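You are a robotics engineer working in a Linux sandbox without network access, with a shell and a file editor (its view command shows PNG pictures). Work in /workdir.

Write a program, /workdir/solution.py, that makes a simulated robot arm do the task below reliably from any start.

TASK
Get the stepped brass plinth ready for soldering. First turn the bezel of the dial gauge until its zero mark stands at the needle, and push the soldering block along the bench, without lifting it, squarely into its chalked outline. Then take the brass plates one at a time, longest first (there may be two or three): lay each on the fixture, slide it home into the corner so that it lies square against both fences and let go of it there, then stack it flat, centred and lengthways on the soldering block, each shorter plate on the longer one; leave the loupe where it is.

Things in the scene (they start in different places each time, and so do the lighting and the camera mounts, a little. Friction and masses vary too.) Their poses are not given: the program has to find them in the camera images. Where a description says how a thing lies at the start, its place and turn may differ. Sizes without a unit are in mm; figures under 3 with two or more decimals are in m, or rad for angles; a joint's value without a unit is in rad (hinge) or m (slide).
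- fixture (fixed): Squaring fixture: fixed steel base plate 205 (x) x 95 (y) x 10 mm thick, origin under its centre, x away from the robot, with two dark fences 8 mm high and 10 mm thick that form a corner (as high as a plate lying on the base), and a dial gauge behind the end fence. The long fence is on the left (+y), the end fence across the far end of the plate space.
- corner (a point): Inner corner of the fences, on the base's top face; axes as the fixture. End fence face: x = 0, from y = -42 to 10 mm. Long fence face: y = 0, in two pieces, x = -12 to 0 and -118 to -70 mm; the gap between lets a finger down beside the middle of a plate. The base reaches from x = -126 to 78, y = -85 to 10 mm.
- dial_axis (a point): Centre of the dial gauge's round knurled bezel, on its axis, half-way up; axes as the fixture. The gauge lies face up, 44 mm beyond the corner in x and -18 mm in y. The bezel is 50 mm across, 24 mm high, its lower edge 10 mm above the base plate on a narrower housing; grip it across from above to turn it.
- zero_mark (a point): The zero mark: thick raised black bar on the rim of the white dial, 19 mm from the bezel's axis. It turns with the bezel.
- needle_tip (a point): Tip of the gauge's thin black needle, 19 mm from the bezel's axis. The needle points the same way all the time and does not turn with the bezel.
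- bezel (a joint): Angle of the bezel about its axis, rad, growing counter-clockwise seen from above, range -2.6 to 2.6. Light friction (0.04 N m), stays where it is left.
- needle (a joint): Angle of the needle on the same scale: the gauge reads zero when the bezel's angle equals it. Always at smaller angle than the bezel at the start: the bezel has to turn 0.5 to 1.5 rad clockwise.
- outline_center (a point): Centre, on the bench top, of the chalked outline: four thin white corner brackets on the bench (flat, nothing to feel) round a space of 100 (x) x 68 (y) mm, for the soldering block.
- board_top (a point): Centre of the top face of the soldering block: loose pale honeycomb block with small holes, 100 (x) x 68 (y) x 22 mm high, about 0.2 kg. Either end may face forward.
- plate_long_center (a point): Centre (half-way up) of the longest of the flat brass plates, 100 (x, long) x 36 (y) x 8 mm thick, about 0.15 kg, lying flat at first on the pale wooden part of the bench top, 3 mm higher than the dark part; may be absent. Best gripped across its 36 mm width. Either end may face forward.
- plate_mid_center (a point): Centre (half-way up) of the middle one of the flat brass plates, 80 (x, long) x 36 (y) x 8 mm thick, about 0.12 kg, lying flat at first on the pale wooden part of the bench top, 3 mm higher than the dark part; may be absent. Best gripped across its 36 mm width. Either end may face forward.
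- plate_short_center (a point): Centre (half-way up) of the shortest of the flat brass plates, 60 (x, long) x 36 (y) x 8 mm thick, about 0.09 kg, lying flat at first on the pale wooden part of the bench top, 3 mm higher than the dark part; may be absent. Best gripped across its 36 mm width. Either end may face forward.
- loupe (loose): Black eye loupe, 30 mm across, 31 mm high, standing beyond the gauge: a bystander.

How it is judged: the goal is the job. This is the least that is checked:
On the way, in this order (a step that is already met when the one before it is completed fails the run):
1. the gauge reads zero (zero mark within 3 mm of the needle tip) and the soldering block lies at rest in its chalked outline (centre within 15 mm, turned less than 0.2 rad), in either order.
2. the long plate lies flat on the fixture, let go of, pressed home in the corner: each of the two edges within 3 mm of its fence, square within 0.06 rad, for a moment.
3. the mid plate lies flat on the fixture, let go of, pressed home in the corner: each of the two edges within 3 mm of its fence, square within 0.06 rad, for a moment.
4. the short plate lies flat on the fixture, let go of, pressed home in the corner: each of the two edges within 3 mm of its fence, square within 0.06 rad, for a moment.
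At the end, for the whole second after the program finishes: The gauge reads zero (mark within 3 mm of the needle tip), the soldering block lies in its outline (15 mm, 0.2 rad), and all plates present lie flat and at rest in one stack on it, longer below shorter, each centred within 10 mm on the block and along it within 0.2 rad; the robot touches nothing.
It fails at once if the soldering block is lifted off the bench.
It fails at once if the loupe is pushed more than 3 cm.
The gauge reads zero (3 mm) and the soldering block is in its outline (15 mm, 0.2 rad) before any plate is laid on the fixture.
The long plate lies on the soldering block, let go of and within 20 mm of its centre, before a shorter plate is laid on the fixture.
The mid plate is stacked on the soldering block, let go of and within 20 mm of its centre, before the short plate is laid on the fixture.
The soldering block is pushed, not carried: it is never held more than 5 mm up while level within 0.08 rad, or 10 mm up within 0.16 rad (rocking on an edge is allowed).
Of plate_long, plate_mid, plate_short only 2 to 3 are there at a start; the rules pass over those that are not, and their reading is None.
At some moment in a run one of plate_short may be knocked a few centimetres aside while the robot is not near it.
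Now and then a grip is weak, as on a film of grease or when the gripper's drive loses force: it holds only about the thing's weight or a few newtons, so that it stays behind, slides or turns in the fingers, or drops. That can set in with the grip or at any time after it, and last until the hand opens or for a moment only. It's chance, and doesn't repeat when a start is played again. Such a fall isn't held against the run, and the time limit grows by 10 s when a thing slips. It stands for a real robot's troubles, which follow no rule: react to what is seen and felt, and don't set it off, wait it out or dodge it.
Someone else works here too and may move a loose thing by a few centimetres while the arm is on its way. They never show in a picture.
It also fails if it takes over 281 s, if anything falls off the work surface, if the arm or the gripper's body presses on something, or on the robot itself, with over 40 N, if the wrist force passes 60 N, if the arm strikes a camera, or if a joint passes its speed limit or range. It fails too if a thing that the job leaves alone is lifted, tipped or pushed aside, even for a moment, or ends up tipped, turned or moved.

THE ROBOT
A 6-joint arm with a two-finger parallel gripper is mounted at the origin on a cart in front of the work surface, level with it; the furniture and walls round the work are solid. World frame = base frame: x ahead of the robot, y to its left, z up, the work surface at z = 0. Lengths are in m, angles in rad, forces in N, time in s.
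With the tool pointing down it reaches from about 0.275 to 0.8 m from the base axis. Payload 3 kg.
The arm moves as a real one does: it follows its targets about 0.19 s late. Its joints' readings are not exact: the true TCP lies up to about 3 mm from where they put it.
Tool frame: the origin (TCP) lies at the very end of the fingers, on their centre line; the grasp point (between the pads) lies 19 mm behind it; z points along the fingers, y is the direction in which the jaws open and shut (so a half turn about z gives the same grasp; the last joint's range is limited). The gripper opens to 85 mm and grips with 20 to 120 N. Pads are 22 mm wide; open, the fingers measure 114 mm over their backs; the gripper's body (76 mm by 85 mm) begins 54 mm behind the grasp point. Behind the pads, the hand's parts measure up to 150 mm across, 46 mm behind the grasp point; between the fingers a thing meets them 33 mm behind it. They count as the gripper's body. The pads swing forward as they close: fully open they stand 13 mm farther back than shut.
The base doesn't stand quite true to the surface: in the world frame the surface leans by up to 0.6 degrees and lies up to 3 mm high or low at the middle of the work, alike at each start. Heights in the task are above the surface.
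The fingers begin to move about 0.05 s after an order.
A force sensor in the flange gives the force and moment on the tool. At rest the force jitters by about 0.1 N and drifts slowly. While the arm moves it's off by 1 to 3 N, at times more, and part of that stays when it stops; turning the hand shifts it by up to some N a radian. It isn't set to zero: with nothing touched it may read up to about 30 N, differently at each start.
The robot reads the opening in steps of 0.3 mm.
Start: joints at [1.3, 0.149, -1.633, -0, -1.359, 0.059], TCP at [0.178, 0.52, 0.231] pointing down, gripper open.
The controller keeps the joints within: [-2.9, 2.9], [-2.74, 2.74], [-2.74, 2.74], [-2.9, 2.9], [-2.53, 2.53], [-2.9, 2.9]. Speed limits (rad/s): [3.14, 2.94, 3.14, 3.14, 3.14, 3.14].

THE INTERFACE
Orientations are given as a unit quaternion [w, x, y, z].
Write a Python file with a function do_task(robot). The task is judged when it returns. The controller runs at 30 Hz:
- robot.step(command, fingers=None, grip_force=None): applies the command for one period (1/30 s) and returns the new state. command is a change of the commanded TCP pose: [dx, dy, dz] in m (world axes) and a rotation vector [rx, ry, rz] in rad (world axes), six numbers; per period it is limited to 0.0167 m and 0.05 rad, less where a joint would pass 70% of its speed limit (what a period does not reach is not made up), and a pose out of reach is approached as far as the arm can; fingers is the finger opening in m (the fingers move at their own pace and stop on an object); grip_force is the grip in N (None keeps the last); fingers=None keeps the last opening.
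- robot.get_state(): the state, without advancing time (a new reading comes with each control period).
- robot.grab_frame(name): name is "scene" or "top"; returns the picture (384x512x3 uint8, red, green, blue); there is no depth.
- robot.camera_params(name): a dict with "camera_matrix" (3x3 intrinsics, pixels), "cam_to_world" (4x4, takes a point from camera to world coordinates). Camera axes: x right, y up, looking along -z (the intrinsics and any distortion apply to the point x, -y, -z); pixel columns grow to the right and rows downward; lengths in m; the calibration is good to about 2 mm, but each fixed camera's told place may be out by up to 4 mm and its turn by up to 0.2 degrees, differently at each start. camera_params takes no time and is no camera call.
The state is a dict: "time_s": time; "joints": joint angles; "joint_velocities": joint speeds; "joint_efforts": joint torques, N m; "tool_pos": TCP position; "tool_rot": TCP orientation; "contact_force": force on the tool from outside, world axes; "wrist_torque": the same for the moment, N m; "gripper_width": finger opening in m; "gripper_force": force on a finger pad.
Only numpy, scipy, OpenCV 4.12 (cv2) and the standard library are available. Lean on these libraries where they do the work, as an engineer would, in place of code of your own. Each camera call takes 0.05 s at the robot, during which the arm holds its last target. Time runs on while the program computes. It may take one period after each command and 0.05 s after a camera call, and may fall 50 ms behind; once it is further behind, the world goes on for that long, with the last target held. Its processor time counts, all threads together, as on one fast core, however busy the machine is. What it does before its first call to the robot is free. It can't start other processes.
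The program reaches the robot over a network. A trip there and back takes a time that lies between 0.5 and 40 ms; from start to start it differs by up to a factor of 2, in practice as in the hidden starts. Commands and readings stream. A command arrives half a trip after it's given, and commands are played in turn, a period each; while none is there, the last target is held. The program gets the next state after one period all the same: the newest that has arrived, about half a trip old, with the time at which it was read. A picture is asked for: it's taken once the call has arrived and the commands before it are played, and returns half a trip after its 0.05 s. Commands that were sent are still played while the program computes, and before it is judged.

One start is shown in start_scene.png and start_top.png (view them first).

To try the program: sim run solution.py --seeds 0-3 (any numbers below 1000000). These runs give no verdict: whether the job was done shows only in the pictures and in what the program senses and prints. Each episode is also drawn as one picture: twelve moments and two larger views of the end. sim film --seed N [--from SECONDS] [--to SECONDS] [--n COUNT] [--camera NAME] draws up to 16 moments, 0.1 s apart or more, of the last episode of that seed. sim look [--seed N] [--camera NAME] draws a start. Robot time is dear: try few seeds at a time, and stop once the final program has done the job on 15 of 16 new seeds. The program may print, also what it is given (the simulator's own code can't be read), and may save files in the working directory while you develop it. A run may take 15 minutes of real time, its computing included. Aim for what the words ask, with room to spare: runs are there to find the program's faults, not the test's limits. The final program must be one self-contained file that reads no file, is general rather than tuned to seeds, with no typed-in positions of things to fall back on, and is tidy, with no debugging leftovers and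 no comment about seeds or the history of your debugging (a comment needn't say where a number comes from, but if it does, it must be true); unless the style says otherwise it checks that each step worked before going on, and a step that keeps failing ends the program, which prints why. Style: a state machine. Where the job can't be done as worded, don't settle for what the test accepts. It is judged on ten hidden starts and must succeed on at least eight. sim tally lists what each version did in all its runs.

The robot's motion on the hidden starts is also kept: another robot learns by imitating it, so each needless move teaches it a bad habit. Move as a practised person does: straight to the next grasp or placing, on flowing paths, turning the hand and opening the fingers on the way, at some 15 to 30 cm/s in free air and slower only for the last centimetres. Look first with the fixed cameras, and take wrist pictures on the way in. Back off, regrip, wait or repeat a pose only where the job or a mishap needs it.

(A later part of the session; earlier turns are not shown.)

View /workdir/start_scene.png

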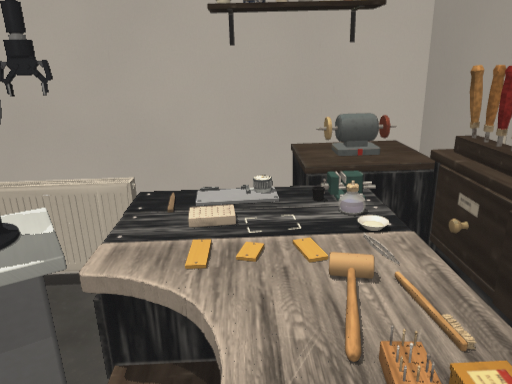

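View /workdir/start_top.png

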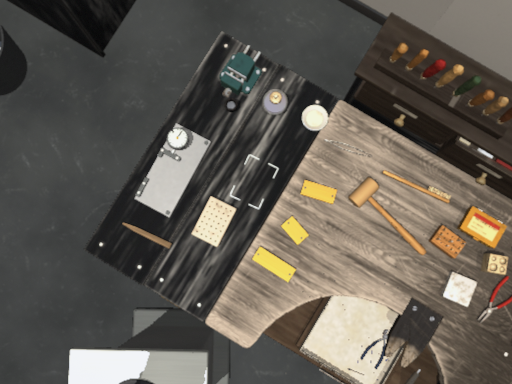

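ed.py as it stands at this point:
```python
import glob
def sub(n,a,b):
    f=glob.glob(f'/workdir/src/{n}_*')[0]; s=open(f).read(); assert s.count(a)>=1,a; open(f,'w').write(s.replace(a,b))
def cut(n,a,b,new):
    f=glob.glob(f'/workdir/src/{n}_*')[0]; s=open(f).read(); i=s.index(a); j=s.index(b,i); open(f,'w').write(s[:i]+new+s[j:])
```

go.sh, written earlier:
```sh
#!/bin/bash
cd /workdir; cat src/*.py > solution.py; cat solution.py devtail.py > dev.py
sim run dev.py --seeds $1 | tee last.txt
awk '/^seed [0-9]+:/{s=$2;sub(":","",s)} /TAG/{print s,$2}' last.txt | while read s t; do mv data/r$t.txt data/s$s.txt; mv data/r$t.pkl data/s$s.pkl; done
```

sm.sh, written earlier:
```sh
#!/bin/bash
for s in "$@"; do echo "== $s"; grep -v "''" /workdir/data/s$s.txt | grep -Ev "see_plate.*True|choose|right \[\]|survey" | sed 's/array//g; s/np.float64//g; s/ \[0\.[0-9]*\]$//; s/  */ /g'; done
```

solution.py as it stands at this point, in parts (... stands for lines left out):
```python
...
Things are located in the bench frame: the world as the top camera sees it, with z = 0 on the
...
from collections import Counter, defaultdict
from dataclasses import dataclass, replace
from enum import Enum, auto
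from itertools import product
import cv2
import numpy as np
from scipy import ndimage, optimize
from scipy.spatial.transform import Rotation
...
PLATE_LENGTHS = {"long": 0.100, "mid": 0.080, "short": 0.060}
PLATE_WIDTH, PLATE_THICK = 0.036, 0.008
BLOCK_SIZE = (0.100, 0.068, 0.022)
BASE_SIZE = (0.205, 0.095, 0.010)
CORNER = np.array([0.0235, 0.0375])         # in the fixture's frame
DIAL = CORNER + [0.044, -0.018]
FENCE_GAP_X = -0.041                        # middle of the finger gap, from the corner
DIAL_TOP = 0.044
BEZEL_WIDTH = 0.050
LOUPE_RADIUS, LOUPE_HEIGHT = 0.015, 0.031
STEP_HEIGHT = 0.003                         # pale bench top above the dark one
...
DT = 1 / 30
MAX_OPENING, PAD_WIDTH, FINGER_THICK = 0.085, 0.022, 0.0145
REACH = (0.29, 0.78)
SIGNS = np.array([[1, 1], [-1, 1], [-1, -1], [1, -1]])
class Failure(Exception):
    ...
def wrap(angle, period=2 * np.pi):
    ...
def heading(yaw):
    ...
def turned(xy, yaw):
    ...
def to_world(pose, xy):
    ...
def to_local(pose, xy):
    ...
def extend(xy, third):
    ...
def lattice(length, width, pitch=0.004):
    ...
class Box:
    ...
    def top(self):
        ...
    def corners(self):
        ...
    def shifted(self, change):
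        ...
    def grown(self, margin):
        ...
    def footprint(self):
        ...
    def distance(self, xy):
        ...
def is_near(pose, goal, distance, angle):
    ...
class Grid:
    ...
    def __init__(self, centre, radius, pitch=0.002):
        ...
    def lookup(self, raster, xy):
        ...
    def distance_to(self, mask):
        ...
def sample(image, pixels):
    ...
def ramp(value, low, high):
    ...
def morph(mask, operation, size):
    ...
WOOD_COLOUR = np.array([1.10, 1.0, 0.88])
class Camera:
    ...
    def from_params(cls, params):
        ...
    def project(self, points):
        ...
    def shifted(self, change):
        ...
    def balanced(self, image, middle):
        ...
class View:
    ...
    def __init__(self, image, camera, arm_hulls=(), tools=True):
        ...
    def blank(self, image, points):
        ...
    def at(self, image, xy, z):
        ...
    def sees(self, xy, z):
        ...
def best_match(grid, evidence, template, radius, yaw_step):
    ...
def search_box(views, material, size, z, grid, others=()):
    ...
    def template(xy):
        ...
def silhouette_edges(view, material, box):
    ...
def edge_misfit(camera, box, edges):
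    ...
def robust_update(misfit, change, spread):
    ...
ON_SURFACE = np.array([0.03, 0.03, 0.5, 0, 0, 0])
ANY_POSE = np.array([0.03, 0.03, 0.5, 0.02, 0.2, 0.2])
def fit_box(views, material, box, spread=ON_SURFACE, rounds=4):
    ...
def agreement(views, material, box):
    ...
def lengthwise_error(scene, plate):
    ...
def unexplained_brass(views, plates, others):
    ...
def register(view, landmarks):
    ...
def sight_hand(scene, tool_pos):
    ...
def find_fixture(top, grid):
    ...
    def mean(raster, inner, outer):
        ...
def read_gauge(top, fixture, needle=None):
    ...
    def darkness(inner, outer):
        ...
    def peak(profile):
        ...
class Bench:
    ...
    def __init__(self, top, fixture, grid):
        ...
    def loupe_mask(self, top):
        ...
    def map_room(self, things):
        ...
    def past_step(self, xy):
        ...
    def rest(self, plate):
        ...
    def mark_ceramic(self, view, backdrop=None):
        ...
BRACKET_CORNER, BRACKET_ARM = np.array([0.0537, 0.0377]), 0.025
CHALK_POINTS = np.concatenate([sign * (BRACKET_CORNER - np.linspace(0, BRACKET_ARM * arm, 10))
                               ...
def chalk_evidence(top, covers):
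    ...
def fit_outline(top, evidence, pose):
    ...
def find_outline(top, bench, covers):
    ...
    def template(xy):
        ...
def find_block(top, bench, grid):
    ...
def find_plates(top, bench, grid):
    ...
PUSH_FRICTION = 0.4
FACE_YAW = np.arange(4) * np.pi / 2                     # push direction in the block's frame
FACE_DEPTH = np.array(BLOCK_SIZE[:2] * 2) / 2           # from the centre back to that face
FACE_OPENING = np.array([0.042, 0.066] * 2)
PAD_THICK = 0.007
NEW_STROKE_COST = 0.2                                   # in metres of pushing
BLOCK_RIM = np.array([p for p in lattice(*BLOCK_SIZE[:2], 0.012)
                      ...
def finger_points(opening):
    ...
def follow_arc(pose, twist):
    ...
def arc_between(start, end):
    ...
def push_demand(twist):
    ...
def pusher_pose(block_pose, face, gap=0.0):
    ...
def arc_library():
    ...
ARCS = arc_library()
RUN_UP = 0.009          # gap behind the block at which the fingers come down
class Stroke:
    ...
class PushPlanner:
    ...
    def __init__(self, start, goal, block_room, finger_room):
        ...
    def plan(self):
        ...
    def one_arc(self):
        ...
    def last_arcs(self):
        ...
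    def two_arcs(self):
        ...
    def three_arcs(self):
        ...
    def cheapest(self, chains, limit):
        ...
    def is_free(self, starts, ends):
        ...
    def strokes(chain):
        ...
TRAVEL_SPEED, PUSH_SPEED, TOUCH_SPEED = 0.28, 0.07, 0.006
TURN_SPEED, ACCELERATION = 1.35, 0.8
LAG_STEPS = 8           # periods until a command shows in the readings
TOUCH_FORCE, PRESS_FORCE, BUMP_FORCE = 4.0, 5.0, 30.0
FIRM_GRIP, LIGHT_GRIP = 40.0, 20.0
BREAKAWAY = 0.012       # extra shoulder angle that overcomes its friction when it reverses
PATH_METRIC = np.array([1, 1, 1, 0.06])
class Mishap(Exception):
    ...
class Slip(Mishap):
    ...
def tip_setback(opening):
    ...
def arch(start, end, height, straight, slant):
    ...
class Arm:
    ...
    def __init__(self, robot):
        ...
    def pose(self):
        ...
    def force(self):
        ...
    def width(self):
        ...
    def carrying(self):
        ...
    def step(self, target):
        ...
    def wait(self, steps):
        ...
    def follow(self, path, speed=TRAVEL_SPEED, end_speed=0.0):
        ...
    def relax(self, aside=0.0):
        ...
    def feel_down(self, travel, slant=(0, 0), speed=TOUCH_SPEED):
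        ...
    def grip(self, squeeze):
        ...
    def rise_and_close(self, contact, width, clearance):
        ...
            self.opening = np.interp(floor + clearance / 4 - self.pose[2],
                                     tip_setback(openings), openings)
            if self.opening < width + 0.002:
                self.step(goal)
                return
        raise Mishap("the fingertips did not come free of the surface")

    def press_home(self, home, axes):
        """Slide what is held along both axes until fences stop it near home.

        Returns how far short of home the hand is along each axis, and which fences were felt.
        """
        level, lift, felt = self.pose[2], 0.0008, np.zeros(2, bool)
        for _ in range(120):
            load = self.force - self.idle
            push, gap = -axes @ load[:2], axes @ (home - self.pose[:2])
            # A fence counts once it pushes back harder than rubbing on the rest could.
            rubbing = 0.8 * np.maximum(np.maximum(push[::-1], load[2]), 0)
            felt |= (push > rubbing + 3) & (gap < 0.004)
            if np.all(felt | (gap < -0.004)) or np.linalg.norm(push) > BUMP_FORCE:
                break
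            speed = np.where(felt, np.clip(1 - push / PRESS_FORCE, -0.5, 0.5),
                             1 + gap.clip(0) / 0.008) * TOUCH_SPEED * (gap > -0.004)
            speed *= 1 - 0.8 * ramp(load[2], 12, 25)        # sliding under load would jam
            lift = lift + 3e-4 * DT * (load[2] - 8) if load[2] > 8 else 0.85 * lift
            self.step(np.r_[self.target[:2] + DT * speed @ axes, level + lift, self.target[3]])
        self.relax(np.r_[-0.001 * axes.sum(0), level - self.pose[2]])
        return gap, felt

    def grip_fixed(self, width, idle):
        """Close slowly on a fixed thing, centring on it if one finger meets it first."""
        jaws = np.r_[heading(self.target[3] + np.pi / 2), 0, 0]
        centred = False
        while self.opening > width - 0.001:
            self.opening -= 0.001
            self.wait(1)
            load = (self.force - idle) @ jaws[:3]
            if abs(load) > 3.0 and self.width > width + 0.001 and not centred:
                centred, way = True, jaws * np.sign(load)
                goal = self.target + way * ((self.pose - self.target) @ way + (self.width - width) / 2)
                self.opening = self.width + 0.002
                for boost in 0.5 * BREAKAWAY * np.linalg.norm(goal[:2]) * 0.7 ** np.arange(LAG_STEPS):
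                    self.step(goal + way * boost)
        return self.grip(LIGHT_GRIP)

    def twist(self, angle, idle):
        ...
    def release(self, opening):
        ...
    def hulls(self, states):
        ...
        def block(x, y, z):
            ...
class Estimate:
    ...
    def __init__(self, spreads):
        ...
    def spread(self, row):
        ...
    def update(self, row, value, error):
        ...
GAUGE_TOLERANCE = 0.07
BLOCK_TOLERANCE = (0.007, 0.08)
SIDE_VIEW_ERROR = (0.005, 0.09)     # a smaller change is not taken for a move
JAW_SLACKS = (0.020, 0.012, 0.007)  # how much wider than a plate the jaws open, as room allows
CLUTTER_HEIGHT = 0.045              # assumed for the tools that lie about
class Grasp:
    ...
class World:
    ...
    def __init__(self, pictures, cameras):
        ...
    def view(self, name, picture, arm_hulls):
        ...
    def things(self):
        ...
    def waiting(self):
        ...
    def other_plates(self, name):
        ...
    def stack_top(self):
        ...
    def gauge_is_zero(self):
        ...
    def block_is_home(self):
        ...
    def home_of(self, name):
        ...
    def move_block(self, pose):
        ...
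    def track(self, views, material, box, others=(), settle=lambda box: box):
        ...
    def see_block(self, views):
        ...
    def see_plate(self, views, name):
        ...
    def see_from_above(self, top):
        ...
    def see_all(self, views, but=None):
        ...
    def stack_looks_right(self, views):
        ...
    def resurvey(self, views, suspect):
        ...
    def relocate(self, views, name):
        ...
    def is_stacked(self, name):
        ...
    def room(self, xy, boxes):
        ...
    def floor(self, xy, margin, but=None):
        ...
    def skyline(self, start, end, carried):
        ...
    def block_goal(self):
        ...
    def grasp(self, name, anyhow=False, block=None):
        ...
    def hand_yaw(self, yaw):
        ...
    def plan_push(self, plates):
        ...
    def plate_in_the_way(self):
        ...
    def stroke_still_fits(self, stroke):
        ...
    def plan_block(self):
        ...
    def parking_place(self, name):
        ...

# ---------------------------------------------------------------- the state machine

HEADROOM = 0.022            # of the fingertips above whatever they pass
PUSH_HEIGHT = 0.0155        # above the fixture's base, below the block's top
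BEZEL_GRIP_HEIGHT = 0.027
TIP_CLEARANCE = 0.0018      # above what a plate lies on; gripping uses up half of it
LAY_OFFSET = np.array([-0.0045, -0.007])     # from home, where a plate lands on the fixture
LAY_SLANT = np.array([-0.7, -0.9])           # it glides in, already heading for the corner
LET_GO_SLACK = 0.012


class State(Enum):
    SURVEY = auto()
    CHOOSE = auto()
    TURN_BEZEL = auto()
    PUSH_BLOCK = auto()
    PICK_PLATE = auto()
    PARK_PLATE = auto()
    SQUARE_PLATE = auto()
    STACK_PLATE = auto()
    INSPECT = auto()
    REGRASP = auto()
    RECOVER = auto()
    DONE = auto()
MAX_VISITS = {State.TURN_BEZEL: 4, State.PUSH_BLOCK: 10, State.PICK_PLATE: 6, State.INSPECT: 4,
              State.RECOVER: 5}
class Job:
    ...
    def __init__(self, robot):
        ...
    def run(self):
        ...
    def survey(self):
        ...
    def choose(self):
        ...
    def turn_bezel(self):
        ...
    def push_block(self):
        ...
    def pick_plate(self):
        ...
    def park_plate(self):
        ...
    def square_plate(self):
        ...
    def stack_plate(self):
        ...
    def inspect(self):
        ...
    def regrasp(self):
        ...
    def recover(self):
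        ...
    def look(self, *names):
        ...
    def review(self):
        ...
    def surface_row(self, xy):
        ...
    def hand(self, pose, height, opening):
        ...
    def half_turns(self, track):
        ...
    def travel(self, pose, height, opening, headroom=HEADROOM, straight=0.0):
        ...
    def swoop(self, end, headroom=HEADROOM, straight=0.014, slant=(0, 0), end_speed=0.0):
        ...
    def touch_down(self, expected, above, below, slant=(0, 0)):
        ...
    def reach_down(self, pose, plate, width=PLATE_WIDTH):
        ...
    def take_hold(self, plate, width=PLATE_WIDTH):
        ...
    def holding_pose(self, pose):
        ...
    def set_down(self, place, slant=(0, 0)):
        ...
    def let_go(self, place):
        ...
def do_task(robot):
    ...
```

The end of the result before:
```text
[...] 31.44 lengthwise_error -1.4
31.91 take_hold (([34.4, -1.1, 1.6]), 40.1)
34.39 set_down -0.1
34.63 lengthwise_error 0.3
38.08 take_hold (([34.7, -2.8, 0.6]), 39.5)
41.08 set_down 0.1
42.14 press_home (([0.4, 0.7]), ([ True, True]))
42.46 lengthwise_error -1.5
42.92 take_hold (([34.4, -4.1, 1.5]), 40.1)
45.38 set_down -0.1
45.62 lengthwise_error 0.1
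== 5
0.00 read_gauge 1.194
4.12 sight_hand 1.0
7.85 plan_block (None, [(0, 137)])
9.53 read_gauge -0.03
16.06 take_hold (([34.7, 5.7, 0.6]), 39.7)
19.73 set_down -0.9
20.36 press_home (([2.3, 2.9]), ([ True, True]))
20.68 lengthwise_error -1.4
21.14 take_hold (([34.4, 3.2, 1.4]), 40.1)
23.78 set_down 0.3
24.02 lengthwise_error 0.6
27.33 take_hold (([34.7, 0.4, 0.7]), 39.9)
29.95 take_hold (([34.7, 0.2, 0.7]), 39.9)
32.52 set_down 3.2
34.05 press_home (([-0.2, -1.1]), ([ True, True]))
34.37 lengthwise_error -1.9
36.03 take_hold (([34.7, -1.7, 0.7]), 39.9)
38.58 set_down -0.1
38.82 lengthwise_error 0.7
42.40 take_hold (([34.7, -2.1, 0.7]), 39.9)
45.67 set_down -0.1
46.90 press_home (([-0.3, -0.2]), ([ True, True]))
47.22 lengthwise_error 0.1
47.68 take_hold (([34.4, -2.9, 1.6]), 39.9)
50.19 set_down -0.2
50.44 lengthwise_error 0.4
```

```bash
cd /workdir; cat > tp.py <<'E'
import pickle,sys,numpy as np
L=pickle.load(open(f'/workdir/data/s{sys.argv[1]}.pkl','rb'))['L']; a,b=map(float,sys.argv[2:4]); k=int(sys.argv[4]) if len(sys.argv)>4 else 1
M=L[(L[:,0]>=a)&(L[:,0]<=b)]; y=M[0,4]; A=np.array([[np.cos(y),np.sin(y),0],[-np.sin(y),np.cos(y),0],[0,0,1]]); o=M[0,5:8]*[1,1,0]; f=np.median(L[(L[:,0]<a)&(L[:,0]>a-.3),9:12],0)
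for r in M[::k]: print(f"{r[0]:6.2f} cmd %5.1f %5.1f %5.1f | %5.1f %5.1f %5.1f F %5.1f %5.1f %5.1f w {r[13]*1e3:4.1f} g {r[14]:4.1f}"%(*A@(r[1:4]-o)*1e3,*A@(r[5:8]-o)*1e3,*A@(r[9:12]-f)))
E
python3 tp.py 5 19.55 21.2 2; echo; python3 tp.py 0 53.5 57.1 3;  echo; python3 tp.py 4 17.6 20 3
```

View /workdir/pics/film_39_0.png

```text
 19.56 cmd   0.9   0.4  10.7 |   0.0   0.0  12.2 F   0.7  -0.2   0.6 w 34.7 g 40.0
 19.62 cmd   1.2   0.7  10.4 |   0.3   0.1  12.0 F  -0.4   0.6   1.1 w 34.7 g 40.1
 19.69 cmd   1.4   1.0  10.1 |   0.6   0.2  11.8 F  -3.7  -2.2   9.2 w 34.7 g 40.9
 19.76 cmd   1.7   1.3  12.6 |   0.9   0.4  11.7 F  -4.3  -2.8  11.1 w 34.7 g 41.1
 19.82 cmd   2.2   2.0  12.6 |   1.3   0.8  11.8 F  -1.4  -1.6   5.2 w 34.7 g 40.5
 19.89 cmd   2.8   2.6  12.4 |   1.7   1.2  12.1 F  -2.5  -1.0  -0.3 w 34.7 g 40.0
 19.96 cmd   3.3   3.2  12.2 |   1.8   1.5  12.0 F  -7.9  -5.4   4.2 w 34.7 g 40.5
 20.02 cmd   3.1   3.8  12.1 |   1.8   1.7  11.9 F  -8.8  -5.8   5.7 w 34.7 g 40.6
 20.09 cmd   2.9   4.4  12.0 |   1.8   2.0  11.8 F -10.8  -7.2   6.3 w 34.7 g 40.7
 20.16 cmd   2.7   5.0  11.9 |   1.8   2.3  11.7 F -10.9 -10.3   9.7 w 34.7 g 41.1
 20.23 cmd   2.5   5.5  12.0 |   1.8   2.5  11.7 F -10.7 -11.5  11.0 w 34.7 g 41.2
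 20.29 cmd   0.8   1.7  11.8 |   1.8   2.9  11.7 F -11.1 -11.9  10.6 w 34.7 g 41.2
 20.36 cmd   0.8   1.7  11.8 |   1.7   3.4  11.7 F  -7.7  -8.5   7.7 w 34.7 g 40.9
 20.43 cmd   0.8   1.7  11.8 |   1.7   3.5  11.8 F  -7.7  -7.6   7.5 w 34.7 g 40.9
 20.49 cmd   0.8   1.7  11.8 |   2.2   3.9  11.7 F   0.1   0.1   1.0 w 41.8 g  0.0
 20.71 cmd   0.8   1.7  11.8 |   2.2   3.8  11.3 F   0.4  -0.8   1.1 w 47.9 g  0.0
 20.77 cmd   0.8   1.7  11.8 |   1.3   3.2  10.9 F   0.3   0.0   1.2 w 47.9 g  0.0
 20.84 cmd   0.8   1.7  11.8 |   0.8   2.9  11.1 F   0.3   0.1   1.3 w 47.9 g  0.0
 20.91 cmd   0.8   1.7  11.8 |   0.7   2.9  11.6 F   0.2  -0.5   1.9 w 46.0 g  0.0
 20.98 cmd   0.8   1.7  11.8 |   0.7   2.9  12.0 F  -0.1  -0.3   1.6 w 41.1 g  0.0
 21.04 cmd   0.8   1.7  11.8 |   0.7   2.9  12.3 F   0.1   0.3   2.2 w 36.2 g  0.0
 21.11 cmd   0.8   1.7  11.8 |   0.7   2.9  12.6 F  -2.7  -1.6   1.3 w 34.4 g 39.8
 21.18 cmd   0.8   1.7  12.7 |   0.7   2.9  12.6 F   0.9   0.8   4.3 w 34.4 g 40.1

 53.52 cmd   1.0   0.5  11.1 |   0.0   0.0  12.8 F   0.1  -0.0   0.1 w 34.7 g 39.9
 53.62 cmd   1.3   1.0  10.6 |   0.3   0.4  12.2 F  -0.7  -1.0   0.9 w 34.7 g 40.1
 53.72 cmd   1.7   1.5  12.9 |   0.6   0.6  12.0 F  -8.4  -6.8  14.5 w 34.7 g 41.5
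 53.82 cmd   2.5   2.4  13.0 |   1.2   1.2  12.1 F  -1.4  -2.0   1.8 w 34.7 g 40.1
 53.92 cmd   3.4   3.4  12.6 |   2.2   2.3  12.8 F  -0.2  -0.7  -0.8 w 34.7 g 39.9
 54.02 cmd   4.1   4.3  12.4 |   3.3   3.6  13.2 F  -0.2  -0.5  -0.3 w 34.7 g 39.9
 54.12 cmd   4.8   5.1  12.2 |   4.3   4.6  13.1 F   0.9  -0.4   0.4 w 34.7 g 39.9
 54.22 cmd   5.4   5.8  12.1 |   4.6   5.1  12.8 F  -0.2  -0.0  -0.3 w 34.7 g 39.9
 54.32 cmd   6.0   6.5  12.1 |   4.9   5.7  12.7 F  -0.6  -0.3  -0.0 w 34.7 g 39.9
 54.42 cmd   6.6   7.1  12.1 |   5.4   6.3  12.6 F  -0.5   0.4   0.4 w 34.7 g 39.9
 54.52 cmd   7.2   7.7  12.0 |   6.0   6.9  12.6 F  -1.1   0.2  -0.6 w 34.7 g 39.9
 54.62 cmd   7.8   8.3  12.0 |   6.5   7.0  12.6 F  -1.3  -2.0   0.5 w 34.7 g 40.0
 54.72 cmd   8.4   8.9  12.0 |   6.6   7.1  12.4 F  -3.6  -4.8   2.3 w 34.7 g 40.2
 54.82 cmd   9.0   9.5  12.0 |   6.8   7.2  12.2 F  -5.1  -7.4   4.7 w 34.7 g 40.4
 54.92 cmd   9.6   9.3  12.0 |   6.9   7.2  12.1 F  -7.5  -9.6   6.6 w 34.7 g 40.6
 55.02 cmd  10.2   9.0  12.0 |   7.0   7.2  12.1 F  -9.1 -11.8   8.2 w 34.7 g 40.9
 55.12 cmd  10.8   8.7  12.0 |   7.0   7.3  12.0 F  -9.9 -12.6   9.2 w 34.7 g 40.9
 55.22 cmd  11.4   8.4  12.1 |   7.0   7.3  12.0 F -11.8 -13.6  10.7 w 34.7 g 41.1
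 55.32 cmd  12.0   8.1  12.2 |   7.0   7.3  12.0 F -12.9 -13.9  12.3 w 34.7 g 41.3
 55.42 cmd  12.6   7.8  12.3 |   7.0   7.3  12.0 F -14.2 -14.6  12.9 w 34.7 g 41.3
 55.52 cmd  13.2   7.5  12.5 |   7.0   7.3  12.0 F -14.3 -15.1  13.1 w 34.7 g 41.3
 55.62 cmd  13.8   7.2  12.7 |   7.1   7.3  12.0 F -15.2 -15.7  13.3 w 34.7 g 41.3
 55.72 cmd  14.3   6.9  12.8 |   7.1   7.3  12.0 F -15.9 -16.5  13.2 w 34.7 g 41.3
 55.82 cmd  14.9   6.6  12.9 |   7.1   7.3  12.0 F -16.4 -17.5  12.6 w 34.7 g 41.3
 55.92 cmd  15.5   6.4  13.1 |   7.1   7.3  12.0 F -16.7 -18.0  12.3 w 34.7 g 41.3
 56.02 cmd  16.0   6.1  13.2 |   7.1   7.3  12.0 F -17.1 -19.2  12.3 w 34.7 g 41.2
 56.12 cmd   6.2   6.2  12.0 |   7.3   7.2  12.0 F -19.4 -15.4  11.6 w 34.7 g 41.1
 56.22 cmd   6.2   6.2  12.0 |   7.5   7.2  12.0 F -21.1 -14.5  11.3 w 34.7 g 41.2
 56.32 cmd   6.2   6.2  12.0 |   8.1   7.6  11.6 F  -0.2   0.3   0.3 w 40.5 g  0.0
 56.58 cmd   6.2   6.2  12.0 |   6.7   6.6  11.7 F   0.3   0.1   1.3 w 47.9 g  0.0
 56.68 cmd   6.2   6.2  12.0 |   6.6   6.5  12.3 F  -0.2   0.4   0.8 w 47.9 g  0.0
 56.78 cmd   6.2   6.2  12.0 |   6.5   6.4  12.5 F  -0.3  -0.3   1.0 w 44.2 g  0.0
 56.88 cmd   6.2   6.2  12.0 |   6.4   6.4  12.6 F  -1.7   1.8   3.0 w 36.8 g  2.0
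 56.98 cmd   6.2   6.2  12.0 |   6.5   6.5  12.9 F  -2.3  -0.8  -0.1 w 34.4 g 39.9
 57.08 cmd   6.2   6.2  16.0 |   6.5   6.5  12.9 F  -0.3   0.9   3.0 w 34.4 g 40.2

 17.61 cmd   0.8   0.6  11.1 |   0.0   0.0  12.6 F   0.3   0.3   0.4 w 34.7 g 40.0
 17.71 cmd   1.1   1.0  10.6 |   0.3   0.4  12.1 F  -0.4   0.1   1.7 w 34.7 g 40.2
 17.81 cmd   1.5   1.5  12.8 |   0.8   0.8  12.0 F  -3.9  -3.2  10.5 w 34.7 g 41.0
 17.91 cmd   2.3   2.5  12.7 |   1.3   1.4  12.1 F  -0.3   0.5  -0.1 w 34.7 g 40.0
 18.01 cmd   3.1   3.4  12.5 |   2.2   2.4  12.7 F   0.5  -0.2  -0.4 w 34.7 g 40.0
 18.11 cmd   3.8   4.3  12.3 |   3.4   3.6  13.1 F   0.7   0.3   0.1 w 34.7 g 40.0
 18.21 cmd   4.4   5.0  12.2 |   4.3   4.6  13.0 F   0.7  -0.9  -0.2 w 34.7 g 40.0
 18.31 cmd   5.0   5.7  12.1 |   4.3   5.0  12.8 F   0.6  -0.7  -0.8 w 34.7 g 40.0
 18.41 cmd   5.6   6.4  12.1 |   4.6   5.4  12.6 F  -0.2  -3.5   1.3 w 34.7 g 40.1
 18.51 cmd   6.2   7.0  12.0 |   4.7   5.5  12.5 F  -0.9  -5.2   2.0 w 34.7 g 40.2
 18.61 cmd   6.8   6.9  12.0 |   4.8   5.5  12.2 F  -2.7  -8.7   3.3 w 34.7 g 40.4
 18.71 cmd   7.4   6.6  12.0 |   4.9   5.5  12.1 F  -4.6 -10.7   6.2 w 34.7 g 40.7
 18.81 cmd   8.0   6.3  12.0 |   4.9   5.5  12.1 F  -6.1 -12.1   8.0 w 34.7 g 40.8
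 18.91 cmd   8.6   6.0  12.0 |   4.9   5.5  12.0 F  -7.3 -13.1   9.6 w 34.7 g 41.0
 19.01 cmd   9.2   5.7  12.1 |   5.0   5.5  12.0 F  -8.4 -14.0  10.3 w 34.7 g 41.0
 19.11 cmd   9.8   5.4  12.2 |   5.0   5.6  12.0 F  -9.2 -15.1  10.9 w 34.7 g 41.2
 19.21 cmd  10.4   5.1  12.3 |   5.0   5.6  12.0 F -10.3 -15.9  11.5 w 34.7 g 41.2
 19.31 cmd  11.0   4.8  12.4 |   5.1   5.6  12.0 F -10.7 -16.5  11.3 w 34.7 g 41.2
 19.41 cmd  11.6   4.5  12.5 |   5.1   5.6  11.9 F -11.7 -17.2  12.6 w 34.7 g 41.3
 19.51 cmd  12.2   4.2  12.6 |   5.1   5.6  11.9 F -12.5 -17.8  12.7 w 34.7 g 41.3
 19.61 cmd  12.8   4.0  12.8 |   5.1   5.6  11.9 F -13.4 -18.1  12.7 w 34.7 g 41.3
 19.71 cmd  13.3   3.7  12.9 |   5.1   5.6  11.9 F -14.5 -18.3  13.0 w 34.7 g 41.3
 19.81 cmd   4.3   4.6  12.0 |   5.4   5.6  12.0 F -19.8 -13.9  12.3 w 34.7 g 41.2
 19.91 cmd   4.3   4.6  12.0 |   5.4   5.5  12.0 F -19.2 -11.7  12.0 w 34.7 g 41.2
```

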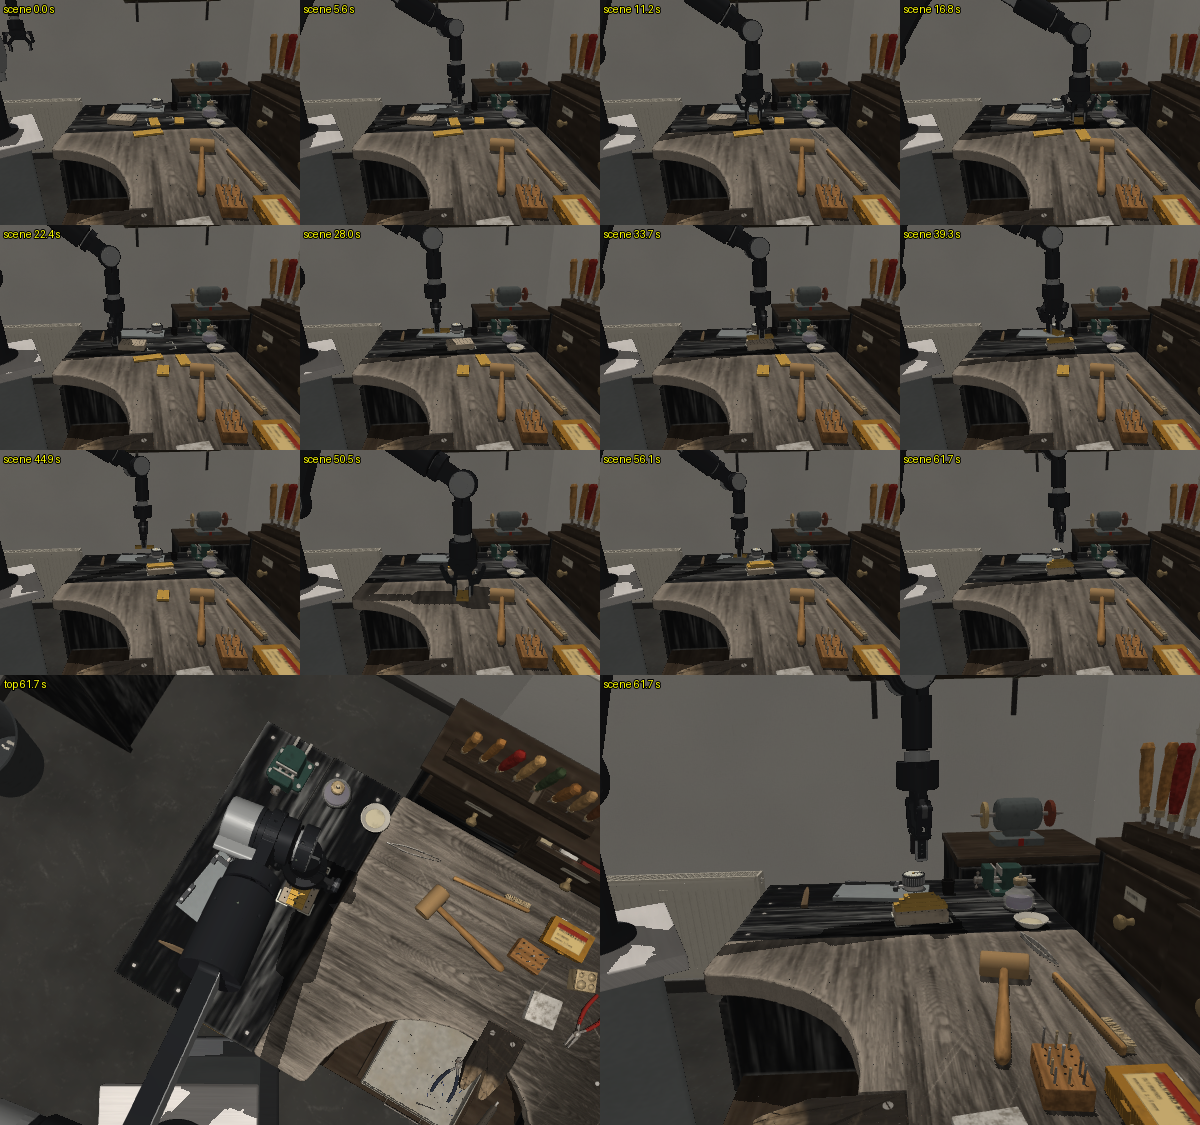

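```bash
cd /workdir; python3 - <<'E'
from ed import *
cut(4,'    def press_home','    def grip_fixed','''    def press_home(self, home, axes):
        """Slide what is held against the end fence, then along it until the long fence stops it.

        Returns how far short of home the hand is along each axis, and which fences were felt.
        """
        level, lift, felt, side_gaps = self.pose[2], 0.0006, [False, False], [np.inf] * 3
        for _ in range(120):
            load = self.force - self.idle
            push, gap = -axes @ load[:2], axes @ (home - self.pose[:2])
            side_gaps.append(gap[1])
            stalled = side_gaps[-4] - gap[1] < 0.00015
            # A fence counts once it pushes back harder than rubbing alone could.
            felt[0] |= gap[0] < 0.004 and push[0] > 3 + 0.7 * max(push[1], load[2], 0)
            felt[1] |= gap[1] < 0.0025 and push[1] > 5 + max(push[0], 0) and stalled
            if felt[1] or gap[1] < -0.004 or np.linalg.norm(push) > 1.2 * BUMP_FORCE:
                break
            if felt[0]:
                speed = [np.clip(1 - push[0] / PRESS_FORCE, -0.7, 0.5), 1 + ramp(gap[1], 0.002, 0.007)]
            elif gap[0] < -0.004:       # the fingers are sliding along the plate
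                speed = [0, 1]
            else:
                speed = [1, 0.75 * (gap[1] > 0.003)]
            # Sliding under load would jam, so slow down and ease off.
            move = DT * TOUCH_SPEED * (1 - 0.8 * ramp(load[2], 15, 28)) * (speed @ axes)
            lift = lift + 3e-4 * DT * (load[2] - 10) if load[2] > 10 else 0.85 * lift
            self.step(np.r_[self.target[:2] + move, level - 0.0003 + lift, self.target[3]])
        self.relax(np.r_[-0.001 * axes.sum(0), level - 0.0006 - self.pose[2]])
        return gap, felt

''')
sub(6,'[-0.0045, -0.007]) ','[-0.0045, -0.009])')
E
./go.sh 4,6,11,12; ./sm.sh 4 6 11 12 | grep -Ev "looks_right 0|see_block"; t=$(grep -m1 set_down data/s4.txt | cut -d' ' -f1); python3 tp.py 4 $(python3 -c "print($t-.2,$t+2.2)") 2
```

```text
seed 4: ran (51.92 s, 0.68 s of it while the program computed)
  peaks (forces smoothed over 0.04 s; joint_speed as a share of its limit): {'wrist_N': 26.41, 'joint_speed': 0.56}
  printed:
    STACK_PLATE: the plate slipped out of the fingers
    DONE
    TAG 71031
seed 6: ran (46.38 s, 0.72 s of it while the program computed)
  peaks (forces smoothed over 0.04 s; joint_speed as a share of its limit): {'wrist_N': 25.43, 'joint_speed': 0.53}; upsets: ['plate_short knocked at 15.8 s']
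  printed:
    DONE
    TAG 71359
seed 11: ran (63.7 s, 1.04 s of it while the program computed)
  peaks (forces smoothed over 0.04 s; joint_speed as a share of its limit): {'wrist_N': 26.94, 'joint_speed': 0.58}; upsets: ['plate_short knocked at 30.2 s']
  printed:
    STACK_PLATE: the plate slipped out of the fingers
    SQUARE_PLATE: the short plate is not home in the corner
    DONE
    TAG 35655
seed 12: ran (62.98 s, 1.05 s of it while the program computed)
  peaks (forces smoothed over 0.04 s; joint_speed as a share of its limit): {'wrist_N': 22.96, 'joint_speed': 0.52}; upsets: ['plate_short knocked at 11.3 s']
  printed:
    STACK_PLATE: the plate slipped out of the fingers
    PICK_PLATE: the short plate is not where it was
    DONE
    TAG 84455
seed 4 drawn, picture: /workdir/pics/film_43_4.png
seed 6 drawn, picture: /workdir/pics/film_43_6.png
seed 11 drawn, picture: /workdir/pics/film_43_11.png
seed 12 drawn, picture: /workdir/pics/film_43_12.png
4 run
== 4
0.00 read_gauge 0.854
4.26 sight_hand 3.7
7.62 plan_block (None, [(0, 35)])
12.08 read_gauge -0.014
14.05 take_hold (([34.7, 6.2, 0.8]), 39.9)
17.85 set_down -0.8
19.65 press_home (([-1.2, 0.5]), [np.True_, np.True_])
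19.97 lengthwise_error -1.5
20.43 take_hold (([34.7, 6.6, 1. ]), 40.2)
23.45 take_hold (([34.7, -0.9, 0.5]), 39.9)
25.99 set_down -0.1
26.23 lengthwise_error -0.3
29.57 take_hold (([34.7, -0.4, 0.7]), 39.8)
32.74 set_down -0.1
34.61 press_home (([-0. , 0.2]), [np.True_, np.True_])
34.93 lengthwise_error -1.7
35.40 take_hold (([34.7, -1.2, 0.9]), 39.9)
37.88 set_down -0.1
38.12 lengthwise_error 0.3
41.56 take_hold (([34.7, -2.8, 0.6]), 39.5)
44.56 set_down 0.1
46.42 press_home (([ 0.4, -0.1]), [np.True_, np.True_])
46.75 lengthwise_error -1.4
47.22 take_hold (([34.7, -4. , 0.9]), 39.9)
49.66 set_down -0.1
49.90 lengthwise_error 0.1
== 6
0.00 read_gauge 0.805
4.39 sight_hand 0.2
7.69 plan_block ('short', None)
11.45 take_hold (([34.7, -0.2, 3.8]), 40.2)
14.38 set_down -3.7
14.63 plan_block (None, [(3, 38), (0, 112)])
16.26 read_gauge 0.004
17.86 plan_block (None, [(0, 111)])
24.93 take_hold (([34.7, 5.4, 0.8]), 39.8)
28.39 set_down -1.1
29.93 press_home (([-0. , 0.6]), [np.True_, np.True_])
30.24 lengthwise_error -0.5
30.71 take_hold (([34.7, 4.5, 0.7]), 40.3)
33.08 set_down 0.7
33.33 lengthwise_error 0.8
36.23 take_hold (([34.7, -2.7, 0.9]), 39.9)
39.10 set_down -0.2
40.90 press_home (([0.6, 0.1]), [np.True_, np.True_])
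41.22 lengthwise_error -0.3
41.68 take_hold (([34.7, -4.5, 0.8]), 40.1)
44.07 set_down -0.1
44.32 lengthwise_error 1.1
== 11
0.00 read_gauge 1.352
4.15 sight_hand 5.0
8.12 plan_block (None, [(0, 145)])
9.63 read_gauge -0.048
16.23 take_hold (([34.7, 5.5, 0.8]), 39.9)
19.90 set_down -0.8
21.50 press_home (([0.4, 0.2]), [np.True_, np.True_])
21.82 lengthwise_error -1.4
22.28 take_hold (([34.7, 4.3, 0.6]), 40.0)
24.87 set_down -0.1
25.12 lengthwise_error 0.6
28.59 take_hold (([34.7, 0.3, 0.5]), 39.6)
31.59 set_down -0.0
33.46 press_home (([ 0., -0.]), [np.True_, np.True_])
33.77 lengthwise_error -1.2
34.24 take_hold (([34.7, -0.5, 0.7]), 40.2)
37.12 take_hold (([34.7, -1. , 0.6]), 39.9)
39.61 set_down -0.0
39.85 lengthwise_error 0.7
43.36 take_hold (([34.7, -1.6, 0.8]), 40.0)
46.69 set_down -1.6
48.86 press_home (([-5.7, 0. ]), [np.False_, np.True_])
49.17 lengthwise_error -1.8
50.83 read_gauge -0.045
50.83 relocate ('short', Box(size=(0.06, 0.036, 0.008), pose=([ 0.5438, -0.0631, -0.6684]), z=0.01, slope=(0.0, 0.0)))
54.01 take_hold (([34.7, -2.7, 0.9]), 39.9)
56.14 set_down -0.1
58.21 press_home (([-0.5, -0.2]), [np.True_, np.True_])
58.52 lengthwise_error -1.8
58.99 take_hold (([34.7, -3.3, 1.1]), 39.9)
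61.44 set_down -0.3
61.68 lengthwise_error 1.0
== 12
0.00 read_gauge 0.94
4.24 sight_hand 1.0
7.28 plan_block ('long', None)
11.35 take_hold (([34.7, -0.8, 2.5]), 39.9)
13.52 set_down 0.5
13.75 plan_block (None, [(3, 126)])
15.32 read_gauge 0.009
18.88 plan_block (None, [(3, 9)])
23.49 take_hold (([34.7, 5.4, 1.8]), 39.9)
27.32 set_down -0.6
28.89 press_home (([0.8, 0.5]), [np.True_, np.True_])
29.19 lengthwise_error -1.3
29.66 take_hold (([34.7, 3.7, 1.6]), 40.0)
32.20 set_down -0.1
32.43 lengthwise_error 0.2
33.73 stack_looks_right 1
35.50 take_hold (([34.7, -1. , 0.7]), 39.6)
38.07 set_down 1.0
39.77 press_home (([1.8, 0.2]), [np.True_, np.True_])
40.08 lengthwise_error -0.2
40.54 take_hold (([34.7, -3.9, 1.1]), 40.2)
43.08 set_down -0.1
43.32 lengthwise_error 1.0
44.68 stack_looks_right 1
46.52 take_hold (([34.7, -3. , 0.6]), 39.7)
49.45 set_down 0.6
51.18 press_home (([ 1.3, -0. ]), [np.True_, np.True_])
51.49 lengthwise_error -0.3
51.96 take_hold (([34.7, -5.4, 1. ]), 40.0)
53.02 see_plate ('short', False, ([ 612.9, -47.4, -623.9]))
53.02 stack_looks_right 1
54.57 read_gauge 0.009
54.57 relocate ('short', Box(size=(0.06, 0.036, 0.008), pose=([ 0.6136, -0.0475, -0.619 ]), z=(0.011064465409072572), slope=((-0.0041032230007018635), (-0.14779756576949352))))
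54.57 stack_looks_right 1
54.57 stack_looks_right 1
55.92 stack_looks_right 1
57.69 take_hold (([34.7, -0.9, 2.8]), 39.9)
60.73 set_down -1.6
60.97 lengthwise_error -0.3
61.67 stack_looks_right 1
 17.68 cmd   0.8   0.6  11.1 |   0.0   0.0  12.6 F   0.3   0.4   0.1 w 34.7 g 40.0
 17.75 cmd   1.0   0.9  10.7 |   0.2   0.3  12.3 F   0.4  -0.2   0.0 w 34.7 g 40.0
 17.82 cmd   1.2   1.2  10.4 |   0.4   0.5  12.0 F  -3.6  -3.3   8.7 w 34.7 g 40.9
 17.88 cmd   1.4   1.3  12.2 |   0.8   0.8  12.0 F  -4.7  -3.9  10.3 w 34.7 g 41.0
 17.95 cmd   1.8   1.6  12.2 |   1.1   1.1  12.1 F  -2.6  -2.5   5.9 w 34.7 g 40.6
 18.02 cmd   2.2   1.9  12.1 |   1.5   1.5  12.2 F  -0.1  -0.0  -0.2 w 34.7 g 40.0
 18.08 cmd   2.6   2.2  12.0 |   1.9   1.9  12.3 F   0.4  -0.4   0.1 w 34.7 g 40.0
 18.15 cmd   3.0   2.5  11.9 |   2.4   2.4  12.5 F   0.4  -0.2   0.3 w 34.7 g 40.0
 18.22 cmd   3.4   2.8  11.9 |   2.9   2.8  12.5 F   0.7  -1.0  -0.5 w 34.7 g 40.0
 18.28 cmd   3.8   3.1  11.8 |   3.4   3.1  12.5 F   0.4  -0.5  -1.0 w 34.7 g 40.0
 18.35 cmd   4.2   3.4  11.8 |   3.9   3.5  12.4 F   1.1  -0.8  -0.8 w 34.7 g 40.0
 18.42 cmd   4.6   3.7  11.8 |   4.3   3.8  12.4 F   0.5  -1.0  -0.2 w 34.7 g 40.0
 18.48 cmd   5.0   4.0  11.8 |   4.5   4.0  12.3 F   0.3  -0.4  -0.6 w 34.7 g 40.0
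 18.55 cmd   5.4   4.3  11.8 |   4.6   4.0  12.3 F   0.3  -1.0  -0.3 w 34.7 g 40.0
 18.62 cmd   5.8   4.6  11.7 |   4.8   4.2  12.3 F   0.3  -0.9  -0.6 w 34.7 g 40.0
 18.68 cmd   6.2   4.9  11.7 |   5.2   4.5  12.3 F  -0.3  -1.1  -0.5 w 34.7 g 40.0
 18.75 cmd   6.6   5.2  11.7 |   5.3   4.6  12.2 F  -1.6  -1.8   0.5 w 34.7 g 40.0
 18.82 cmd   7.0   5.5  11.7 |   5.3   4.7  12.1 F  -4.1  -2.2   2.5 w 34.7 g 40.2
 18.88 cmd   7.4   5.8  11.7 |   5.3   4.7  12.1 F  -6.1  -3.8   4.4 w 34.7 g 40.4
 18.95 cmd   7.5   6.2  11.7 |   5.3   4.7  12.1 F  -7.5  -4.7   6.2 w 34.7 g 40.6
 19.02 cmd   7.3   6.7  11.7 |   5.4   4.8  12.0 F  -9.1  -6.0   7.7 w 34.7 g 40.8
 19.08 cmd   7.1   7.2  11.7 |   5.4   4.8  12.0 F  -9.0  -8.1   9.5 w 34.7 g 40.9
 19.15 cmd   6.8   7.7  11.7 |   5.3   4.9  12.0 F  -8.9  -9.9  10.3 w 34.7 g 41.0
 19.22 cmd   6.5   8.2  11.7 |   5.3   5.0  12.0 F  -7.8 -11.6  10.2 w 34.7 g 41.0
 19.28 cmd   6.3   8.7  11.7 |   5.3   5.4  12.0 F  -6.1  -9.3   7.4 w 34.7 g 40.8
 19.35 cmd   6.3   9.1  11.7 |   5.3   6.2  12.0 F  -2.1  -2.3   1.5 w 34.7 g 40.1
 19.42 cmd   6.5   9.5  11.7 |   5.2   7.2  12.2 F  -0.8  -1.2  -0.2 w 34.7 g 40.0
 19.48 cmd   6.7   9.9  11.7 |   5.2   7.5  12.2 F   0.3  -9.5   3.8 w 34.7 g 40.7
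 19.55 cmd   6.9  10.3  11.7 |   5.3   7.6  12.2 F  -5.0 -11.9   8.7 w 34.7 g 41.2
 19.62 cmd   4.3   6.6  11.4 |   5.3   7.6  12.1 F  -8.7 -13.9  12.3 w 34.7 g 41.6
 19.68 cmd   4.3   6.6  11.4 |   5.3   7.6  12.0 F  -8.8 -14.4  12.6 w 34.7 g 41.6
 19.75 cmd   4.3   6.6  11.4 |   5.4   7.8  11.9 F  -0.4   0.3  -1.8 w 37.1 g  0.0
 19.82 cmd   4.3   6.6  11.4 |   6.1   8.5  12.1 F  -0.6   0.4   2.4 w 46.4 g  0.0
 20.03 cmd   4.3   6.6  11.4 |   4.5   7.3  10.2 F   0.5  -0.2   0.5 w 47.9 g  0.0
```

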